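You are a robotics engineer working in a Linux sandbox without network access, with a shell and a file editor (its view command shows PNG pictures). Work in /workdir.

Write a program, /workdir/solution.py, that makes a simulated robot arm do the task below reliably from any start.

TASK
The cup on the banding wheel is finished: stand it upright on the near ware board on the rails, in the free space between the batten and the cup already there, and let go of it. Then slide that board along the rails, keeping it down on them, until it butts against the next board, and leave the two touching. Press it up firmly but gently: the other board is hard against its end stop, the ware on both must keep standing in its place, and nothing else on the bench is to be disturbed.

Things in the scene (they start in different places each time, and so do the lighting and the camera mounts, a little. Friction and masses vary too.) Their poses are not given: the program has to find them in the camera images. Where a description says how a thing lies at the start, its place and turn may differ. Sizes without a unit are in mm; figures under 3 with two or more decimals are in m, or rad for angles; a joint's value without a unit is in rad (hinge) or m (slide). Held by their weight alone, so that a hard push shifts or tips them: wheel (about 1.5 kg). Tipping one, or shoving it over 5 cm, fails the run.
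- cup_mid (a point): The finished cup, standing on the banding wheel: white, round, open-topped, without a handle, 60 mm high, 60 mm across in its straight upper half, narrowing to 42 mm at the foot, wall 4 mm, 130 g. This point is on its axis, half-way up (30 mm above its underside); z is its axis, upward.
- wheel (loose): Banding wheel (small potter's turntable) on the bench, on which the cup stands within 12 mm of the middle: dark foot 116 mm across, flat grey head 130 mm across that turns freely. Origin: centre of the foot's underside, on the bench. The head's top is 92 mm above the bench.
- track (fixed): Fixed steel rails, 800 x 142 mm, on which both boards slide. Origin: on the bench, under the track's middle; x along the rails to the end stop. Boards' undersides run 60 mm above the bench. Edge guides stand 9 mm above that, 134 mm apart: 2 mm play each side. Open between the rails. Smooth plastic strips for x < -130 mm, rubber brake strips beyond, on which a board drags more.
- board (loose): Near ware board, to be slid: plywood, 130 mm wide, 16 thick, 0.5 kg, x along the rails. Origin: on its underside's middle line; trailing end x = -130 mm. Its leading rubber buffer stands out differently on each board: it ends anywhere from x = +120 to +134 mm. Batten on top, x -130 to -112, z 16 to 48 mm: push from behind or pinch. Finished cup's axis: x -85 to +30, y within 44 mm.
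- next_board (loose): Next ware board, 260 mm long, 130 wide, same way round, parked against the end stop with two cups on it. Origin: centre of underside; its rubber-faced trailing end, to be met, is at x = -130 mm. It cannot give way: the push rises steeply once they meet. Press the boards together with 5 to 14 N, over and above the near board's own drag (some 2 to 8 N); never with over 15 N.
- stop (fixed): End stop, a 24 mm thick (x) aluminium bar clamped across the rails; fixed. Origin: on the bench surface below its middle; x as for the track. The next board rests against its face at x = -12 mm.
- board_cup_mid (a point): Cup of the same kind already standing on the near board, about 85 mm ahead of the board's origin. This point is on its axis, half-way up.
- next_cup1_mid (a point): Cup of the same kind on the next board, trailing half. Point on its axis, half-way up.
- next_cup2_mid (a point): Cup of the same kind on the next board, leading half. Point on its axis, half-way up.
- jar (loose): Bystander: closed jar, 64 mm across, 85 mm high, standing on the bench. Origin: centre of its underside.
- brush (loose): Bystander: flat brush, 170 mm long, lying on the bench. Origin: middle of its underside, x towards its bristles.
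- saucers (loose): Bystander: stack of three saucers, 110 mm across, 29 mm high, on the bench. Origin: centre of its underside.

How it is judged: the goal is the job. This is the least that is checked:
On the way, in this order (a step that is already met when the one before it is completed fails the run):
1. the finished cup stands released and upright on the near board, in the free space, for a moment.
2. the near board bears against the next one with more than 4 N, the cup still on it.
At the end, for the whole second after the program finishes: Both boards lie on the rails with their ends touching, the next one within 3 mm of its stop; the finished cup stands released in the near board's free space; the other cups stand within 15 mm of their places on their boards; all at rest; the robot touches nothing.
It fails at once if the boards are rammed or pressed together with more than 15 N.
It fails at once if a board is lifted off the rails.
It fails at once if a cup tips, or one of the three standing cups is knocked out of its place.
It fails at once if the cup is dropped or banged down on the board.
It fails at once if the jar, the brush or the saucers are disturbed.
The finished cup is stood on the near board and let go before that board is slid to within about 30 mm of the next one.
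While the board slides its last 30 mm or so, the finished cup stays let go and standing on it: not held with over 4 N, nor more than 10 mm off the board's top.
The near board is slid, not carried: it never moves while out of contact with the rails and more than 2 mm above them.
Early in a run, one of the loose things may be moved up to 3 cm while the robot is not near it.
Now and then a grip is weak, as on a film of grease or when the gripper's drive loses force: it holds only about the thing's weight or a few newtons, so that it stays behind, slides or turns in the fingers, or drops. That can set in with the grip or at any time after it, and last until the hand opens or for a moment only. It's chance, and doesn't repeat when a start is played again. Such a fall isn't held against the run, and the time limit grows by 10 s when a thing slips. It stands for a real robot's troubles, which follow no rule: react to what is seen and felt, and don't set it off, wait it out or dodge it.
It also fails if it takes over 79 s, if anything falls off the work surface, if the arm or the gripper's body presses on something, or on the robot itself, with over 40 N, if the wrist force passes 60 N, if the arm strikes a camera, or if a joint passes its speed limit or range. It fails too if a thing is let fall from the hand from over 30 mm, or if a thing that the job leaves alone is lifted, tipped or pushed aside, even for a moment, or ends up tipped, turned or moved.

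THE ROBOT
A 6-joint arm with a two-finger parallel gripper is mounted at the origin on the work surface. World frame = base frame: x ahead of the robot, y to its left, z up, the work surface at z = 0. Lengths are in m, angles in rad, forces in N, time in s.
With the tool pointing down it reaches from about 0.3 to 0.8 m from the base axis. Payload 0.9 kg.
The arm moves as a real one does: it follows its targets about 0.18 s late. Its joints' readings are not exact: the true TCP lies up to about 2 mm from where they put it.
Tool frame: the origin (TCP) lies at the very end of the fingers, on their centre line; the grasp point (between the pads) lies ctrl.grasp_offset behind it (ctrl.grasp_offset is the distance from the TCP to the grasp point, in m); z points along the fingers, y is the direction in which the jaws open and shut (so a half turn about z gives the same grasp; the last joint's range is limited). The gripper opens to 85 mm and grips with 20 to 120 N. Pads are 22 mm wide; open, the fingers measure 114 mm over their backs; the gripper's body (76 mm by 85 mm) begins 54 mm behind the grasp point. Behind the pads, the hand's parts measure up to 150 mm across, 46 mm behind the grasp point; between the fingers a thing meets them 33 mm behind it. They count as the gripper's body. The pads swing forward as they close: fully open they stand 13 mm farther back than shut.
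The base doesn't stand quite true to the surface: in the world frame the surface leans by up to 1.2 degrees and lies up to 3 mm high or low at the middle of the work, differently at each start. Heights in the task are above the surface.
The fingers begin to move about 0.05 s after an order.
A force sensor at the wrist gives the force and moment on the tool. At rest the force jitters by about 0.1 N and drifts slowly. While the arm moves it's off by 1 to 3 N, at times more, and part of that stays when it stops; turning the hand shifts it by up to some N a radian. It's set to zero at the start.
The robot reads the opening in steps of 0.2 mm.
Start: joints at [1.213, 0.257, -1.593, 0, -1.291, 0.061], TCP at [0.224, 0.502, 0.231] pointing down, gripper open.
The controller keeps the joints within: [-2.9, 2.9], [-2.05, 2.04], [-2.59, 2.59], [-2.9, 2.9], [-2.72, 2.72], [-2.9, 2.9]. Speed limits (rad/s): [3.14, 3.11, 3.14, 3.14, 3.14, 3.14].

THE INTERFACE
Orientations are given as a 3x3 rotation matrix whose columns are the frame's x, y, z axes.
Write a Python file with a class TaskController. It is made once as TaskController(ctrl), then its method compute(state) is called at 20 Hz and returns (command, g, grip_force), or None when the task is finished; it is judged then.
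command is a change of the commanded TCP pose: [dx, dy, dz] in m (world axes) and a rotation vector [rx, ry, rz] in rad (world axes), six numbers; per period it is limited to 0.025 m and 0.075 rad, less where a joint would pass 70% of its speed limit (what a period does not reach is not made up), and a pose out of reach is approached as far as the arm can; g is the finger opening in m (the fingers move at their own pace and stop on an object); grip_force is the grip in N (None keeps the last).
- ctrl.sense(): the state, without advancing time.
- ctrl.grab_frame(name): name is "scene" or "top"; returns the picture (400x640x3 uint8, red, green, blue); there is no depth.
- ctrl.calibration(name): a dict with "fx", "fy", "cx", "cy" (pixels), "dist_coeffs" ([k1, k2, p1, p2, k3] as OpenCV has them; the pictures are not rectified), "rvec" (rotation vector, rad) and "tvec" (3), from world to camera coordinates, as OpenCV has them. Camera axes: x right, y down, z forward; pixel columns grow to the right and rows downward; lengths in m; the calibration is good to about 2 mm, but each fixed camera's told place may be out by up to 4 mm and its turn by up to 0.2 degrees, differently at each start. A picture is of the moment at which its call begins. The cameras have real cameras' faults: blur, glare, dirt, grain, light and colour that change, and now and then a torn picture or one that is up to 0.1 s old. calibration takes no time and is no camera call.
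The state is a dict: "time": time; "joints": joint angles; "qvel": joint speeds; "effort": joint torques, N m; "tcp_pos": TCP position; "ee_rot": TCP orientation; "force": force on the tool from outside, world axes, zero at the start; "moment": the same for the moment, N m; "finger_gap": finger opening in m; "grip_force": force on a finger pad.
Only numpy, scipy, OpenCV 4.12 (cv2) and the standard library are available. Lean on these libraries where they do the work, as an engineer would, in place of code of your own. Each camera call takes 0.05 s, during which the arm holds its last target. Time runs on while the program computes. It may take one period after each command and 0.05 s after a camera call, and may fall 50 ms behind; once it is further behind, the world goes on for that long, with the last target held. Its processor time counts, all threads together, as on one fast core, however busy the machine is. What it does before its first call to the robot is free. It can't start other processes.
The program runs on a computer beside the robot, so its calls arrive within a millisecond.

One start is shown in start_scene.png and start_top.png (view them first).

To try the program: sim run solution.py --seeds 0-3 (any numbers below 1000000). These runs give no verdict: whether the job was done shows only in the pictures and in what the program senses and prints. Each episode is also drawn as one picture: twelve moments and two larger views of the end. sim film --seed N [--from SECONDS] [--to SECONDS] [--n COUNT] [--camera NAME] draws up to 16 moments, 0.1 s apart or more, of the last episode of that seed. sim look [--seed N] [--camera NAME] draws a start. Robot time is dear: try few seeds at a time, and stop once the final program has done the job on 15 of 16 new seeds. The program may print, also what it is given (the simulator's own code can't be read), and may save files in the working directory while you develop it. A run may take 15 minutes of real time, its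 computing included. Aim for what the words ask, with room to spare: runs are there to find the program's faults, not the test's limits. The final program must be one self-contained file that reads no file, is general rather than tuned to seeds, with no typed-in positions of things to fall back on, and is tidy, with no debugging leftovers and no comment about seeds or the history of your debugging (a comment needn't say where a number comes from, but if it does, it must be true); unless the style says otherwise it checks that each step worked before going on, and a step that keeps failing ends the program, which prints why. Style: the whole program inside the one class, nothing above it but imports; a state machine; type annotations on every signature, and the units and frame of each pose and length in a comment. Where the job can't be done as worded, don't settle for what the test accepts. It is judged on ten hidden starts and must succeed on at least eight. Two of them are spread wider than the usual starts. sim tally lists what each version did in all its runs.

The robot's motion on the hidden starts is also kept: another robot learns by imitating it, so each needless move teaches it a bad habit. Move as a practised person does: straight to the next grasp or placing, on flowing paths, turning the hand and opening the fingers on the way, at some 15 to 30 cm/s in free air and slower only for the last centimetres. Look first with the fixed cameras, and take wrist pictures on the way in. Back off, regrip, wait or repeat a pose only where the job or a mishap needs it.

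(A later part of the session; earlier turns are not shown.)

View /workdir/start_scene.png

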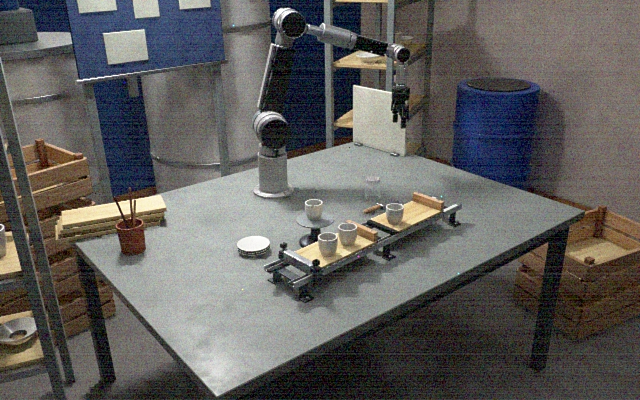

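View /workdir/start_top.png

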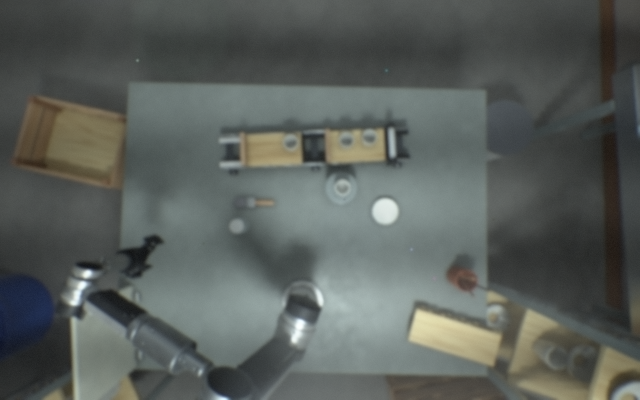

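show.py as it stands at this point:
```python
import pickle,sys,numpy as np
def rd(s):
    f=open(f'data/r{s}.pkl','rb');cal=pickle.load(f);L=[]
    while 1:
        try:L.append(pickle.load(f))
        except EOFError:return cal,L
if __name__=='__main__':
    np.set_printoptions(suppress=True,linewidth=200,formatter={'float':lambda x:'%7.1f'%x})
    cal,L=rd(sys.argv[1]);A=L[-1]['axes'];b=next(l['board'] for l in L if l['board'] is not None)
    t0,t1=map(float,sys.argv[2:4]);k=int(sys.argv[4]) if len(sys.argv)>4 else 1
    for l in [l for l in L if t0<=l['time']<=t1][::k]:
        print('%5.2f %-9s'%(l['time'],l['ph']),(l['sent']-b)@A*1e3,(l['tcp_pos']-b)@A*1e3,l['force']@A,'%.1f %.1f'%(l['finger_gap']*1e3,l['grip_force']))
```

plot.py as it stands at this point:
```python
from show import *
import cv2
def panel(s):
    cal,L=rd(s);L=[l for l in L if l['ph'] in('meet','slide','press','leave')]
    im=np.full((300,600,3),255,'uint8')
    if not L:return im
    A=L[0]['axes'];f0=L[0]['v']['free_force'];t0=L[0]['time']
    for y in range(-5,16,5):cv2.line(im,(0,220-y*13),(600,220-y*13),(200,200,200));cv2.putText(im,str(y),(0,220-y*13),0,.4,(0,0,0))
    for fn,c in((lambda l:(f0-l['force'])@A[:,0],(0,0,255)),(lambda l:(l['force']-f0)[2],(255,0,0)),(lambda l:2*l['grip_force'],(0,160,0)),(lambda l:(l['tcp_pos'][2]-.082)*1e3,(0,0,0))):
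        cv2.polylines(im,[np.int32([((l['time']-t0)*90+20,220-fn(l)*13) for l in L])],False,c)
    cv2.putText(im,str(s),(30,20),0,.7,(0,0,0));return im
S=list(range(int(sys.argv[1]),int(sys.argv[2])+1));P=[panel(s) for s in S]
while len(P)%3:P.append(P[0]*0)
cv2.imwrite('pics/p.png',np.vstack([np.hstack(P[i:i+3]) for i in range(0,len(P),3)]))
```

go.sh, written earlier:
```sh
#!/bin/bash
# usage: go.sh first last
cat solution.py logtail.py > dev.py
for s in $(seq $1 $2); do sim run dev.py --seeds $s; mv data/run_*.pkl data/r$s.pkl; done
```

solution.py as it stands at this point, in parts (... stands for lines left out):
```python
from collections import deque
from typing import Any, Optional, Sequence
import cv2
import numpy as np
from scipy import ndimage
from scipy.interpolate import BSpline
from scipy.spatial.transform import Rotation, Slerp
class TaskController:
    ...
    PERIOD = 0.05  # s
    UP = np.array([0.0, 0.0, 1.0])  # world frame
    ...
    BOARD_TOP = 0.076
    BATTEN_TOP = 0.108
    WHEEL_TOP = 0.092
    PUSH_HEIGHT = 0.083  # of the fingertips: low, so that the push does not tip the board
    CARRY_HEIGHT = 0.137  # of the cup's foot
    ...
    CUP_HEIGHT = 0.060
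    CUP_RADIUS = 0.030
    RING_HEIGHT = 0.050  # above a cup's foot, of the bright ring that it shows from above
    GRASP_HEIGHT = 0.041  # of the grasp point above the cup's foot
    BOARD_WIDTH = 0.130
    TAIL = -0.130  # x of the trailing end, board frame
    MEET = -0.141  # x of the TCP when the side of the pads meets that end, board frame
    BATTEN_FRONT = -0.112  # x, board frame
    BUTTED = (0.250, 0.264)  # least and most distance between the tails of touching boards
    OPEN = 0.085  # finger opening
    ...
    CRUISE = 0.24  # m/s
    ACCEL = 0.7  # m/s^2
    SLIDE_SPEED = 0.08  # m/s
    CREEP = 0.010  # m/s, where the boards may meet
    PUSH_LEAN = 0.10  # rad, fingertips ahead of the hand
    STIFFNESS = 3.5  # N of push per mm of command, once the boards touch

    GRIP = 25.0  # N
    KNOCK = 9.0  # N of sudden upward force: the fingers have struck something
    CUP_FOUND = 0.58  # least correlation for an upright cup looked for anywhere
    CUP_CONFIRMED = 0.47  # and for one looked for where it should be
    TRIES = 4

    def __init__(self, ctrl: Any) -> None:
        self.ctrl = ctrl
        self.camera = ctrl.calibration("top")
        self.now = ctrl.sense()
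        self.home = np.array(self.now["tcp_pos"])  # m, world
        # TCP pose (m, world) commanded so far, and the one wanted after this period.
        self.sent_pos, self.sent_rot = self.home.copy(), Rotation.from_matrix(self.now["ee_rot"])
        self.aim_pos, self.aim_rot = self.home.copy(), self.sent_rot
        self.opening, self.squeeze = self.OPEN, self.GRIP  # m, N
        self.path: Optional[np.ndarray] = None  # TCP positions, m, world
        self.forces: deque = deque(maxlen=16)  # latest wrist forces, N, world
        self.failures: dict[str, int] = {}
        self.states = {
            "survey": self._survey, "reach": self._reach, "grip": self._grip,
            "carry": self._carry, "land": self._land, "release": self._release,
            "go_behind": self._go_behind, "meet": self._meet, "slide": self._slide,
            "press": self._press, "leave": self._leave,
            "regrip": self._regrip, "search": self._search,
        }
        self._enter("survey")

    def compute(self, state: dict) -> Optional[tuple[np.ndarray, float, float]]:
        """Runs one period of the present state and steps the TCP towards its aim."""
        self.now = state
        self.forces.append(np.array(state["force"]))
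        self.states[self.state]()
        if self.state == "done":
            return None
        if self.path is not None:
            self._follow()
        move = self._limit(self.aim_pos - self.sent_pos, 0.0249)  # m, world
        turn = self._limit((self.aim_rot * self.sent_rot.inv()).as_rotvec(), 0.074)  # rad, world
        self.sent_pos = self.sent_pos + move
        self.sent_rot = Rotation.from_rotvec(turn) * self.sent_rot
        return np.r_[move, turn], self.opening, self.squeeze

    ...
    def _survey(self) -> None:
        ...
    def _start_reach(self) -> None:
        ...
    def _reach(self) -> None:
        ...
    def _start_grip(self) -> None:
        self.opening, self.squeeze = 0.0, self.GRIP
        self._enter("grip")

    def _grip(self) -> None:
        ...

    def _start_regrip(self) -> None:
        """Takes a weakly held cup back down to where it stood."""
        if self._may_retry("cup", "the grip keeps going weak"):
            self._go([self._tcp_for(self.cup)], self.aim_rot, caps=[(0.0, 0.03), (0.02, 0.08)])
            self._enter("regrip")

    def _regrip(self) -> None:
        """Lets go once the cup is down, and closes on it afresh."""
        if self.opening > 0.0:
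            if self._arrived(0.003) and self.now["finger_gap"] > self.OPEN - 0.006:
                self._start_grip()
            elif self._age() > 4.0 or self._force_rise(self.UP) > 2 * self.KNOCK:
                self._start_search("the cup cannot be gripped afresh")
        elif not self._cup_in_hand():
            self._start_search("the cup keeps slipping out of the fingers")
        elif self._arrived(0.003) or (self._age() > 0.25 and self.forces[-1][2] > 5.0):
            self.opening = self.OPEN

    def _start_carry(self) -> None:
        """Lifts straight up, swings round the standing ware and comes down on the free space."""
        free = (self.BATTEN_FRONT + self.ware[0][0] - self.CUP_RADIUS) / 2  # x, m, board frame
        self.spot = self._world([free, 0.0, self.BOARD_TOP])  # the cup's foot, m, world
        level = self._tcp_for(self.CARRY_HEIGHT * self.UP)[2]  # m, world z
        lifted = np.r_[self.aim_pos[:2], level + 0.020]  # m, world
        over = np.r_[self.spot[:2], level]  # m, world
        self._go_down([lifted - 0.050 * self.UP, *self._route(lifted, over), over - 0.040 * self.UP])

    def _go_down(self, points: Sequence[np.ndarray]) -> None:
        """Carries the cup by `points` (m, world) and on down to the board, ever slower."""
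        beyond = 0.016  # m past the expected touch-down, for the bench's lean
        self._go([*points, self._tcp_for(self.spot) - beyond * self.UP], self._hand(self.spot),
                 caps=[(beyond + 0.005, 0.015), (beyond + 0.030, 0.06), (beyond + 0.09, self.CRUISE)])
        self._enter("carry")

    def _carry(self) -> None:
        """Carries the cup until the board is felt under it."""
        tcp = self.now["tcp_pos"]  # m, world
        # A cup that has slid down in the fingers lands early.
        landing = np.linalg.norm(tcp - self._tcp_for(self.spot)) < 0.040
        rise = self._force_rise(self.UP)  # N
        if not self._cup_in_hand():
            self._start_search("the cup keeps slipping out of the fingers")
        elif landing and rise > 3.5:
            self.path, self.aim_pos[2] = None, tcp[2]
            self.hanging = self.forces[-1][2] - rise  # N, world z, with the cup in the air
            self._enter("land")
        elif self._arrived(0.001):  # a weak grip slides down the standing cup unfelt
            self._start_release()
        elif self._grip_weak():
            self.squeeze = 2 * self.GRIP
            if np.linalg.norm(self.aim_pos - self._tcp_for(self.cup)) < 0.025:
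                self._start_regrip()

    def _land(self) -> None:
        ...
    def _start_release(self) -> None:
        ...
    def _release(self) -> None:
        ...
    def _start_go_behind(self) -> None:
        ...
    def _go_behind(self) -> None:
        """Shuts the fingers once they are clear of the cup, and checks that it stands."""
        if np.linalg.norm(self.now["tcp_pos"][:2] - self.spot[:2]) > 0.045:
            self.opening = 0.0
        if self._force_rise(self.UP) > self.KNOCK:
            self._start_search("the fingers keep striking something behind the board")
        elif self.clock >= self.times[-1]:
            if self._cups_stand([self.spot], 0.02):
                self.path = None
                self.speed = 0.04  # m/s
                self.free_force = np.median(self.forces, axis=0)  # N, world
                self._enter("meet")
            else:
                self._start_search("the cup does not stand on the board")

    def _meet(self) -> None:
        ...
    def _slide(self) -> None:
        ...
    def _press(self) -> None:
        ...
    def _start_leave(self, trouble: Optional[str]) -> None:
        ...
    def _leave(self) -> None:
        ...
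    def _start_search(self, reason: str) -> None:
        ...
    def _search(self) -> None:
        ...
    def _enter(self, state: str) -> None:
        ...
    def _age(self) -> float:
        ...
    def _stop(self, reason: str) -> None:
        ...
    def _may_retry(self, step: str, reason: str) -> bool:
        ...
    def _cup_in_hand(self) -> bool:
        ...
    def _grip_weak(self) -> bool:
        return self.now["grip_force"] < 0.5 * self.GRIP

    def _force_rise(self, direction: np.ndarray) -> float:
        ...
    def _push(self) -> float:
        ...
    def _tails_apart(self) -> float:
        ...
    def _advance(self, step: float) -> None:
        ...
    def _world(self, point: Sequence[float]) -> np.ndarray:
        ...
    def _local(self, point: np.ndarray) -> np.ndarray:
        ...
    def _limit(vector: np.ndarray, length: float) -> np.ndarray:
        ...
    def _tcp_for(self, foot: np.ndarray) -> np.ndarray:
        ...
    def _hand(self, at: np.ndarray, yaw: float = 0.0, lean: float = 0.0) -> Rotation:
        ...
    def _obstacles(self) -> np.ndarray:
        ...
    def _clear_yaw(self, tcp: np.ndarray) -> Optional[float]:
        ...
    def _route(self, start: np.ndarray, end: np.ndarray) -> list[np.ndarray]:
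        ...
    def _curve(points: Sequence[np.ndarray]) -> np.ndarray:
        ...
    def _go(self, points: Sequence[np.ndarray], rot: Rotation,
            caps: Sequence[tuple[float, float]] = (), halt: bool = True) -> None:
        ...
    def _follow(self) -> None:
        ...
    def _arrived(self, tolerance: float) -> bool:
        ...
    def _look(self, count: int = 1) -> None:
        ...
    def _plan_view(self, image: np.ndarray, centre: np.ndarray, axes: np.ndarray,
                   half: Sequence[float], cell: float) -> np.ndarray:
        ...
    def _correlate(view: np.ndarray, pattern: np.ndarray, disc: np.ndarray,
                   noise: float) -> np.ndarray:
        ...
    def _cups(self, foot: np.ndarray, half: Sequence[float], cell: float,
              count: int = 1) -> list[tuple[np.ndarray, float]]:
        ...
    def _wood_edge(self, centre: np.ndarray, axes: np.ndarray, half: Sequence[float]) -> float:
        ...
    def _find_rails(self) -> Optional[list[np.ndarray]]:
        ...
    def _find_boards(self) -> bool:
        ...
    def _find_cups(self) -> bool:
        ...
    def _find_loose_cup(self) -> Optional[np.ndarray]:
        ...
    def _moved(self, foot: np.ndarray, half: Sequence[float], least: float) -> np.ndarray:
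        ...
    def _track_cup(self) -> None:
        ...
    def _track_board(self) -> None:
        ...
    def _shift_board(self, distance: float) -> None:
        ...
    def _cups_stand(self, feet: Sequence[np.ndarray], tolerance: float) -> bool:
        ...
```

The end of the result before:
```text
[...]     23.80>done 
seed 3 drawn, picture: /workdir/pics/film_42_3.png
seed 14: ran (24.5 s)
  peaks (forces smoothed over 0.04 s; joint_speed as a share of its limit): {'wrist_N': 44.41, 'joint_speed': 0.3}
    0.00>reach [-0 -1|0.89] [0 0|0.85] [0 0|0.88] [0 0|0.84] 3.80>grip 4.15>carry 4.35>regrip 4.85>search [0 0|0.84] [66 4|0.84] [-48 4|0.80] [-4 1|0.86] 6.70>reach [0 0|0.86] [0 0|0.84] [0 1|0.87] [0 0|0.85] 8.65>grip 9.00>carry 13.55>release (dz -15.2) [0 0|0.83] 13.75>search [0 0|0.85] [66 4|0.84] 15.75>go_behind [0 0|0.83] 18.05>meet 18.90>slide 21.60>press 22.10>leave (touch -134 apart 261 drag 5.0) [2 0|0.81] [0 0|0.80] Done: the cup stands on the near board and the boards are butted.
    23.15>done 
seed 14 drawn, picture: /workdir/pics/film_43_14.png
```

```bash
cd /workdir; cp data/x14.pkl data/r1014.pkl; cp data/x23.pkl data/r1023.pkl; f(){ python show.py $@ | awk '{gsub(/ +/," ");gsub(/\[ /,"[");print}'; echo; }; f 1014 4.0 5.5; f 1014 8.9 13.8 3; f 1023 3.9 5.4 2; rm data/r10??.pkl
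```

View /workdir/pics/film_42_3.png

```text
 4.00 grip [209.1 -210.0 114.3] [209.0 -209.7 115.6] [-0.6 0.1 0.1] 65.7 0.0
 4.05 grip [209.1 -210.0 114.3] [209.1 -209.4 115.7] [0.8 1.1 11.5] 60.4 25.1
 4.10 grip [209.1 -210.0 114.3] [209.1 -209.5 115.7] [-0.6 -0.3 15.7] 60.4 25.5
 4.15 grip [209.1 -210.0 115.6] [209.1 -209.5 115.7] [-0.5 -0.5 15.4] 60.4 25.5
 4.20 carry [209.1 -210.0 118.5] [209.1 -209.5 115.7] [-0.5 -0.5 15.3] 60.4 25.5
 4.25 carry [209.1 -210.0 123.3] [209.0 -209.6 115.4] [-0.8 -0.4 -0.1] 60.4 27.3
 4.30 carry [209.1 -210.0 129.7] [209.0 -209.6 115.5] [-0.6 0.1 -0.8] 60.4 22.7
 4.35 carry [209.1 -210.0 128.7] [208.9 -210.1 115.5] [-0.7 1.2 -1.7] 60.8 9.6
 4.40 regrip [209.1 -210.0 126.1] [208.3 -212.0 116.3] [-1.3 -0.3 -2.5] 61.1 8.3
 4.45 regrip [209.1 -210.0 123.3] [208.0 -212.7 119.2] [-1.2 0.3 -1.0] 61.1 4.1
 4.50 regrip [209.1 -210.0 120.8] [208.3 -211.7 122.4] [-1.2 0.3 0.6] 58.3 10.4
 4.55 regrip [209.1 -210.0 118.7] [208.5 -210.8 124.1] [-0.3 0.6 -0.7] 57.5 61.2
 4.60 regrip [209.1 -210.0 116.7] [208.6 -210.7 124.2] [-0.5 -0.8 -1.7] 57.5 61.2
 4.65 regrip [209.1 -210.0 115.0] [208.6 -210.5 124.3] [-0.6 -0.5 -1.9] 57.5 61.2
 4.70 regrip [209.1 -210.0 114.3] [209.0 -209.3 124.0] [-0.0 -0.3 -1.2] 57.5 61.2
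 4.75 regrip [209.1 -210.0 114.3] [209.3 -208.1 123.0] [-0.2 0.5 -0.4] 57.5 61.2
 4.80 regrip [209.1 -210.0 114.3] [209.5 -207.8 122.4] [-4.7 -9.2 50.2] 57.5 67.4
 4.85 regrip [209.1 -210.0 123.8] [209.5 -207.8 122.4] [-4.5 -10.8 48.9] 57.5 67.5
 4.90 search [209.1 -210.0 126.9] [209.7 -207.0 120.8] [-0.4 0.9 1.1] 63.4 0.0
 4.95 search [209.1 -210.0 131.8] [209.5 -207.5 119.5] [-0.3 -0.4 -1.8] 70.4 0.0
 5.00 search [209.1 -210.0 138.5] [209.2 -208.6 119.6] [-0.1 -0.9 -1.2] 77.2 0.0
 5.05 search [209.1 -210.0 146.8] [208.5 -210.8 120.5] [0.3 -0.1 -1.8] 83.5 0.0
 5.10 search [209.1 -210.0 157.0] [208.2 -211.9 123.6] [0.3 1.1 -0.9] 85.0 0.0
 5.15 search [209.1 -210.0 168.7] [208.2 -211.7 129.0] [0.3 0.8 -0.9] 85.0 0.0
 5.20 search [209.1 -210.0 180.6] [208.4 -211.2 136.1] [0.4 -0.4 -0.2] 85.0 0.0
 5.25 search [209.1 -210.0 191.2] [208.5 -210.9 144.4] [0.3 0.8 -0.7] 85.0 0.0
 5.30 search [209.1 -210.0 200.1] [208.6 -210.7 153.9] [-0.1 -1.3 -2.5] 85.0 0.0
 5.35 search [209.1 -210.0 207.2] [208.6 -210.4 164.2] [0.8 0.8 -0.1] 85.0 0.0
 5.40 search [209.1 -210.0 212.5] [208.7 -210.1 174.9] [0.8 -0.2 -0.7] 85.0 0.0
 5.45 search [209.1 -210.0 216.1] [208.8 -209.8 184.9] [1.1 -2.1 -0.0] 85.0 0.0
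 5.50 search [206.9 -210.4 218.8] [208.8 -209.7 193.9] [-0.9 -1.3 -0.1] 85.0 0.0

 8.90 grip [205.1 -209.0 114.3] [204.9 -208.6 115.5] [-0.1 1.9 1.3] 58.5 0.9
 9.05 carry [205.1 -209.0 118.5] [205.0 -208.4 115.6] [-0.9 -1.4 12.5] 58.1 28.4
 9.20 carry [205.1 -209.0 138.0] [204.9 -208.5 115.7] [0.1 2.1 2.4] 58.1 27.4
 9.35 carry [203.1 -208.6 161.2] [203.9 -212.0 125.5] [-1.0 0.1 -3.4] 58.1 27.0
 9.50 carry [178.9 -203.2 172.2] [204.2 -210.0 148.8] [0.3 -0.7 -1.0] 58.1 27.0
 9.65 carry [143.8 -195.5 173.7] [190.9 -206.4 165.2] [0.7 0.7 -1.0] 58.1 27.0
 9.80 carry [108.8 -187.4 171.4] [160.9 -199.2 171.6] [0.1 0.2 -1.1] 58.1 27.0
 9.95 carry [75.5 -174.2 168.7] [126.6 -191.6 172.3] [0.5 -0.2 -3.3] 58.1 27.0
10.10 carry [45.9 -153.9 166.2] [92.8 -181.2 172.2] [0.7 0.9 -1.1] 58.1 27.0
10.25 carry [21.6 -127.5 164.2] [61.7 -164.2 170.0] [-0.8 -0.9 -1.2] 58.1 27.0
10.40 carry [3.1 -96.8 162.7] [35.0 -140.3 168.0] [0.6 -0.6 -0.6] 58.1 27.0
10.55 carry [-11.3 -63.8 161.2] [13.6 -111.0 166.4] [-1.4 0.3 -0.3] 58.1 27.0
10.70 carry [-25.2 -31.3 157.3] [-2.9 -79.2 165.0] [-0.1 0.1 -0.7] 58.1 27.0
10.85 carry [-34.9 -8.3 150.1] [-17.2 -46.7 162.1] [-0.9 1.7 -1.2] 58.1 27.0
11.00 carry [-38.5 -0.0 137.5] [-28.9 -19.6 155.8] [-1.4 1.9 -0.6] 58.1 27.0
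11.15 carry [-38.5 -0.0 126.9] [-35.3 -5.8 145.1] [0.2 -0.0 0.2] 58.1 27.0
11.30 carry [-38.5 -0.0 119.4] [-37.6 -1.4 133.4] [0.8 0.7 -0.3] 58.1 27.0
11.45 carry [-38.5 -0.0 113.6] [-38.7 1.7 126.3] [-0.4 0.1 -0.8] 58.1 27.0
11.60 carry [-38.5 -0.0 109.2] [-38.9 1.1 118.5] [-0.6 0.6 -0.8] 58.3 10.4
11.75 carry [-38.5 -0.0 105.8] [-38.9 0.7 112.8] [0.4 -0.2 0.8] 58.3 6.7
11.90 carry [-38.5 -0.0 103.3] [-38.9 0.7 108.7] [-0.5 0.5 0.5] 58.3 9.0
12.05 carry [-38.5 -0.0 101.0] [-38.9 0.6 105.5] [-0.5 0.7 0.9] 58.3 10.1
12.20 carry [-38.5 -0.0 98.8] [-38.9 0.4 102.9] [-0.2 0.9 0.7] 58.3 11.0
12.35 carry [-38.5 -0.0 96.5] [-38.8 0.3 100.5] [-0.4 0.7 1.0] 58.3 9.6
12.50 carry [-38.5 -0.0 94.3] [-38.8 0.2 98.1] [0.1 1.0 0.5] 58.3 9.1
12.65 carry [-38.5 -0.0 92.0] [-38.8 0.2 95.9] [0.2 0.7 1.1] 58.3 9.1
12.80 carry [-38.5 -0.0 89.8] [-38.8 0.2 93.6] [-0.9 1.0 0.8] 58.3 9.1
12.95 carry [-38.5 -0.0 87.5] [-38.8 0.1 91.3] [-0.6 0.2 1.3] 58.3 9.1
13.10 carry [-38.5 -0.0 85.3] [-38.8 0.1 89.1] [-0.8 0.7 0.8] 58.3 9.1
13.25 carry [-38.5 -0.0 83.0] [-38.8 0.1 86.8] [-0.9 0.9 0.7] 58.3 9.1
13.40 carry [-38.5 -0.0 82.3] [-38.8 0.1 84.6] [0.1 0.1 0.6] 58.3 8.9
13.55 carry [-38.5 -0.0 82.3] [-38.8 0.1 83.1] [-0.2 0.5 0.6] 58.3 8.9
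13.70 release [-38.5 -0.0 82.3] [-38.7 -0.2 82.7] [0.1 -0.1 -0.2] 71.2 0.0

 3.90 grip [64.5 -128.0 114.3] [64.6 -127.4 115.7] [-0.0 -2.0 14.6] 59.4 27.0
 4.00 carry [64.5 -128.0 118.5] [64.6 -127.4 115.7] [-0.1 -1.7 14.1] 59.4 27.0
 4.10 carry [64.5 -128.0 129.7] [64.6 -127.4 115.7] [-0.1 -1.8 13.8] 59.4 27.0
 4.20 regrip [64.5 -128.0 126.1] [64.7 -129.0 116.5] [-1.0 0.6 -1.5] 58.7 53.9
 4.30 regrip [64.5 -128.0 120.8] [64.9 -130.4 121.1] [0.3 -0.3 -2.0] 58.7 53.9
 4.40 regrip [64.5 -128.0 116.7] [64.7 -129.2 123.2] [-0.4 -0.2 -2.1] 58.7 53.9
 4.50 regrip [64.5 -128.0 114.3] [64.6 -128.0 123.2] [-0.5 -0.4 -1.1] 58.7 53.9
 4.60 regrip [64.5 -128.0 114.3] [64.3 -125.9 121.5] [-1.1 0.6 -1.6] 58.7 53.9
 4.70 regrip [64.5 -128.0 114.3] [64.4 -126.6 118.1] [-0.5 -0.1 -1.8] 58.7 53.9
 4.80 regrip [64.5 -128.0 114.3] [64.5 -127.3 116.2] [-0.7 -0.4 -1.9] 58.7 53.9
 4.90 regrip [64.5 -128.0 114.3] [64.5 -127.3 115.8] [-0.2 -0.4 0.2] 71.7 0.0
 5.00 regrip [64.5 -128.0 114.3] [64.5 -127.4 115.6] [-0.7 -0.2 0.4] 84.2 0.0
 5.10 grip [64.5 -128.0 114.3] [64.5 -127.6 115.3] [-0.7 -0.2 0.6] 79.5 0.0
 5.20 grip [64.5 -128.0 114.3] [64.5 -127.7 115.1] [-0.7 -0.1 -0.0] 65.7 0.0
 5.30 grip [64.5 -128.0 114.3] [64.5 -127.5 115.2] [-0.4 -1.2 14.1] 59.4 26.9
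 5.40 carry [64.5 -128.0 118.5] [64.5 -127.5 115.2] [-0.3 -1.2 13.6] 59.4 26.9
```

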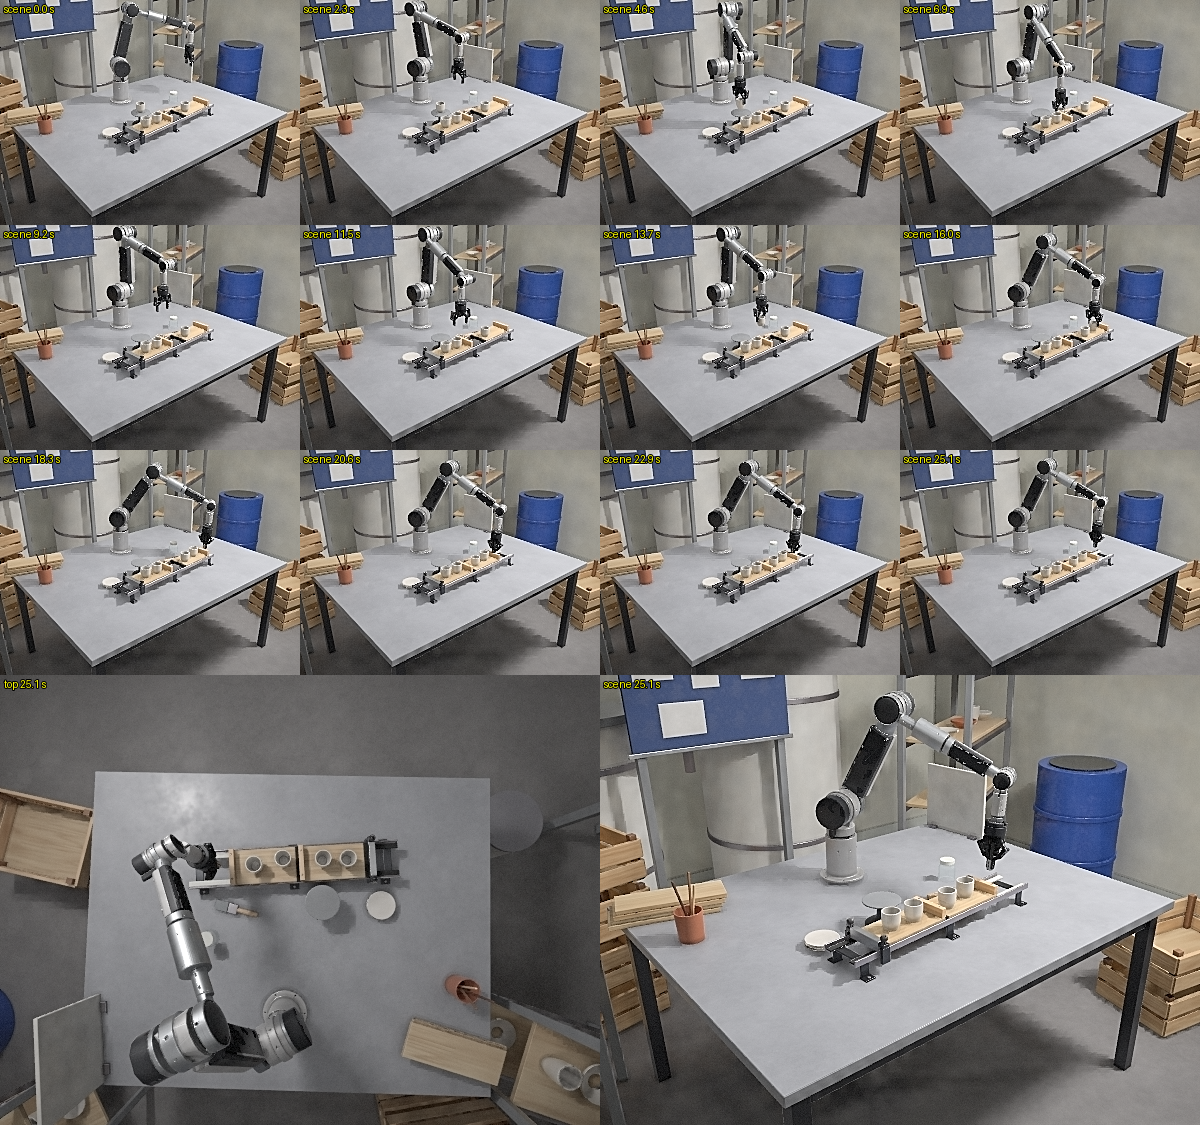

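```bash
cd /workdir; python - <<'E'
s=open('solution.py').read()
def R(a,b,n=1):
    global s
    assert s.count(a)==n,(a,s.count(a))
    s=s.replace(a,b)
R('self.opening, self.squeeze\n','self.opening, self.GRIP\n')
R('self.opening, self.squeeze = self.OPEN, self.GRIP  # m, N','self.opening = self.OPEN  # m')
R('self.opening, self.squeeze = 0.0, self.GRIP','self.opening = 0.0')
R('GRIP = 25.0','GRIP = 22.0')
R('< 0.5 * self.GRIP','< 0.7 * self.GRIP')
R('caps=[(0.0, 0.03), (0.02, 0.08)]','caps=[(0.0, self.LANDING_SPEED)]')
R('    CREEP =','    LANDING_SPEED = 0.015  # m/s, where the cup may touch down\n    CREEP =')
a=s.index('    def _regrip');b=s.index('    def _start_carry')
s=s[:a]+'''    def _regrip(self) -> None:
        """Lets go once the cup is down, and closes on it afresh."""
        if self.opening > 0.0:
            if self._arrived(0.003):
                self._start_grip()
            elif self.now["finger_gap"] > self.OPEN - 0.006 and self.forces[-1][2] > self.KNOCK:
                self._start_search("the cup cannot be gripped afresh")
        elif not self._cup_in_hand():
            self._start_search("the cup keeps slipping out of the fingers")
        elif self._arrived(0.003) or (self._age() > 0.25 and self.forces[-1][2] > 4.0):
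            self.opening = self.OPEN
            self._go([self._tcp_for(self.cup)], self.aim_rot, caps=[(0.0, 0.04)])

'''+s[b:]
R('''            if self._arrived(0.003):
                self._start_grip()
            elif self.now["finger_gap"] > self.OPEN - 0.006 and self.forces[-1][2] > self.KNOCK:
                self._start_search("the cup cannot be gripped afresh")
''','''            wide = self.now["finger_gap"] > self.OPEN - 0.006
            if (wide and self.forces[-1][2] > self.KNOCK) or self._age() > 5.0:
                self._start_search("the cup cannot be gripped afresh")
            elif wide and self._arrived(0.003):
                self._start_grip()
''')
R('''        self._go_down([lifted''','''        self.slipped = self.wary = False  # the grip went weak; the descent allows for that
        self._go_down([lifted''')
R('''        self._go([*points, self._tcp_for(self.spot) - beyond * self.UP], self._hand(self.spot),
                 caps=[(beyond + 0.005, 0.015), (beyond + 0.030, 0.06), (beyond + 0.09, self.CRUISE)])
''','''        slow = beyond + (0.032 if self.wary else 0.006)  # m
        self._go([*points, self._tcp_for(self.spot) - beyond * self.UP], self._hand(self.spot),
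                 caps=[(slow, self.LANDING_SPEED), (slow + 0.025, 0.06), (slow + 0.08, self.CRUISE)])
''')
R('''        elif self._grip_weak():
            self.squeeze = 2 * self.GRIP
            if np.linalg.norm(self.aim_pos - self._tcp_for(self.cup)) < 0.025:
                self._start_regrip()
''','''        elif self.slipped and np.linalg.norm(self.aim_pos - self._tcp_for(self.cup)) < 0.025:
            self._start_regrip()
        elif self.slipped and not self.wary and np.linalg.norm((self.aim_pos - self.spot)[:2]) < 0.003:
            self.wary = True
            self._go_down([])
''')
R('''        rise = self._force_rise(self.UP)  # N
        if not self._cup_in_hand():''','''        rise = self._force_rise(self.UP)  # N
        self.slipped = self.slipped or self._grip_weak()
        if not self._cup_in_hand():''')
open('solution.py','w').write(s)
E
./go.sh 25 36; python plot.py 25 36
```

```text
seed 25: ran (15.95 s)
  peaks : {'wrist_N': 16.1, 'joint_speed': 0.29}
    0.00>reach [-0 -1|0.84] [0 0|0.77] [0 0|0.84] [0 -1|0.76] 3.15>grip 3.45>carry 6.85>land 6.90>release (dz -3.1) [0 0|0.73] 7.10>go_behind [0 -4|0.80] 8.75>meet 9.35>slide 12.80>press 13.55>leave (touch -144 apart 250 drag 4.8) [-2 -4|0.80] [-2 -0|0.75] Done: the cup stands on the near board and the boards are butted.
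    14.60>done 
seed 26: ran (15.15 s)
  peaks : {'wrist_N': 14.01, 'joint_speed': 0.31}
    0.00>reach [0 0|0.90] [0 0|0.71] [0 0|0.91] [0 0|0.73] 3.35>grip 3.70>carry 6.65>land 6.70>release (dz -0.2) [0 0|0.70] 6.90>go_behind [2 -6|0.82] 8.60>meet 9.25>slide 12.20>press 12.75>leave (touch -142 apart 250 drag 4.2) [0 -6|0.84] [-2 2|0.77] Done: the cup stands on the near board and the boards are butted.
    13.80>done 
seed 27: ran (15.2 s)
  peaks : {'wrist_N': 15.17, 'joint_speed': 0.28}
    0.00>reach [0 -1|0.87] [-0 1|0.81] [0 -1|0.86] [-0 1|0.80] 3.50>grip 3.85>carry 6.85>land 6.90>release (dz 6.1) [0 -1|0.78] 7.10>go_behind [-4 6|0.82] 8.75>meet 9.40>slide 12.05>press 12.80>leave (touch -142 apart 254 drag 3.2) [-4 4|0.83] [-0 -2|0.79] Done: the cup stands on the near board and the boards are butted.
    13.85>done 
seed 28: ran (15.45 s)
  peaks : {'wrist_N': 14.79, 'joint_speed': 0.27}
    0.00>reach [0 0|0.85] [0 0|0.77] [0 0|0.86] [0 0|0.77] 3.40>grip 3.70>carry 6.40>land 6.45>release (dz 2.9) [0 0|0.77] 6.60>go_behind [-2 0|0.81] 8.30>meet 9.15>slide 12.35>press 13.05>leave (touch -134 apart 255 drag 5.5) [-2 0|0.81] [-2 2|0.76] Done: the cup stands on the near board and the boards are butted.
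    14.10>done 
seed 29: ran (14.95 s)
  peaks : {'wrist_N': 13.56, 'joint_speed': 0.29}
    0.00>reach [0 0|0.89] [0 0|0.74] [0 0|0.88] [0 0|0.74] 3.15>grip 3.45>carry 6.85>land 6.90>release (dz -2.3) [-1 -1|0.77] 7.10>go_behind [0 -2|0.72] 8.75>meet 9.50>slide 11.85>press 12.55>leave (touch -138 apart 259 drag 6.4) [-2 -2|0.75] [-2 2|0.73] Done: the cup stands on the near board and the boards are butted.
    13.60>done 
seed 30: ran (14.55 s)
  peaks : {'wrist_N': 15.91, 'joint_speed': 0.31}
    0.00>reach [0 0|0.85] [0 0|0.76] [0 0|0.84] [0 0|0.75] 3.15>grip 3.45>carry 6.15>land 6.20>release (dz 3.4) [0 0|0.75] 6.40>go_behind [0 -4|0.84] 8.10>meet 8.75>slide 11.65>press 12.15>leave (touch -142 apart 252 drag 6.4) [0 -2|0.84] [-2 2|0.83] Done: the cup stands on the near board and the boards are butted.
    13.20>done 
seed 31: ran (14.7 s)
  peaks : {'wrist_N': 15.36, 'joint_speed': 0.26}
    0.00>reach [-1 0|0.81] [0 0|0.68] [0 0|0.80] [0 0|0.70] 3.75>grip 4.10>carry 7.10>land 7.15>release (dz 5.9) [0 0|0.70] 7.35>go_behind [-2 6|0.75] 9.05>meet 9.80>slide 11.65>press 12.30>leave (touch -138 apart 265 drag 3.0) [-2 6|0.76] [-2 -0|0.66] Done: the cup stands on the near board and the boards are butted.
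    13.35>done 
seed 32: ran (15.3 s)
  peaks : {'wrist_N': 13.28, 'joint_speed': 0.29}
    0.00>reach [0 0|0.86] [0 0|0.69] [2 -2|0.61] [1 -0|0.70] 3.45>grip 3.80>carry 7.05>land 7.10>release (dz 2.5) [2 -3|0.66] 7.30>go_behind [0 0|0.79] 8.95>meet 9.80>slide 12.20>press 12.90>leave (touch -134 apart 264 drag 4.1) [0 0|0.79] [0 0|0.74] Done: the cup stands on the near board and the boards are butted.
    13.95>done 
seed 33: ran (17.0 s)
  peaks : {'wrist_N': 16.04, 'joint_speed': 0.27}
    0.00>reach [1 0|0.87] [1 0|0.74] [1 -1|0.86] [-0 -1|0.77] 3.65>grip 3.95>carry 7.90>land 7.95>release (dz -3.1) [-0 -1|0.78] 8.15>go_behind [2 -2|0.73] 9.85>meet 10.55>slide 13.75>press 14.60>leave (touch -140 apart 257 drag 6.4) [-0 -2|0.79] [0 2|0.80] Done: the cup stands on the near board and the boards are butted.
    15.65>done 
seed 34: ran (16.2 s)
  peaks : {'wrist_N': 13.13, 'joint_speed': 0.29}
    0.00>reach [0 0|0.86] [0 0|0.76] [0 0|0.84] [0 0|0.76] 3.65>grip 3.95>carry 7.50>land 7.55>release (dz 1.2) [-0 -1|0.76] 7.75>go_behind [-0 -2|0.83] 9.45>meet 10.15>slide 13.05>press 13.80>leave (touch -140 apart 253 drag 4.1) [-0 -2|0.79] [0 0|0.84] Done: the cup stands on the near board and the boards are butted.
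    14.85>done 
seed 35: ran (14.45 s)
  peaks : {'wrist_N': 14.82, 'joint_speed': 0.31}
    0.00>reach [0 0|0.81] [-1 0|0.77] [0 0|0.80] [0 0|0.78] 3.40>grip 3.70>carry 6.40>land 6.45>release (dz 1.6) [-0 -1|0.76] 6.65>go_behind [0 -2|0.81] 8.30>meet 9.00>slide 11.50>press 12.05>leave (touch -140 apart 256 drag 6.5) [0 0|0.81] [0 0|0.78] Done: the cup stands on the near board and the boards are butted.
    13.10>done 
seed 36: ran (16.3 s)
  peaks : {'wrist_N': 16.34, 'joint_speed': 0.3}
    0.00>reach [0 0|0.86] [0 0|0.77] [1 -0|0.86] [0 0|0.77] 3.60>grip 3.95>carry 7.50>land 7.55>release (dz -1.9) [0 0|0.75] 7.75>go_behind [0 0|0.82] 9.40>meet 10.05>slide 13.65>press 13.90>leave (touch -142 apart 251 drag 3.9) [0 0|0.83] [0 0|0.78] Done: the cup stands on the near board and the boards are butted.
    14.95>done
```

View /workdir/pics/p.png

```bash
cd /workdir; python - <<'E'
from show import *
import cv2
P=[]
for s in (32,33):
    cal,L=rd(s);t=np.array([l['time'] for l in L]);X=np.array([l['tcp_pos'] for l in L]);v=np.linalg.norm(np.diff(X,axis=0),axis=1)/np.diff(t)
    im=np.full((350,1600,3),255,'uint8');cv2.polylines(im,[np.int32(np.c_[t[1:]*70,330-v*1000])],False,(0,0,255))
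    b=L[0]['board'];A=L[0]['axes'];Q=(X-b)@A
    cv2.polylines(im,[np.int32(np.c_[1350+Q[:,0]*600,200-Q[:,2]*600])],False,(255,0,0));cv2.polylines(im,[np.int32(np.c_[1350+Q[:,0]*600,190-Q[:,1]*600])],False,(0,150,0))
    P.append(im)
cv2.imwrite('pics/q.png',np.vstack(P))
cal,L=rd(32);T=[p[2] for l in L for p in l['pics']]
cv2.imwrite('pics/r.png',np.hstack([cv2.resize(x[70:260,200:440,::-1],None,fx=2.5,fy=2.5,interpolation=cv2.INTER_CUBIC) for x in T[3:6]]))
E
```

View /workdir/pics/q.png

View /workdir/pics/r.png

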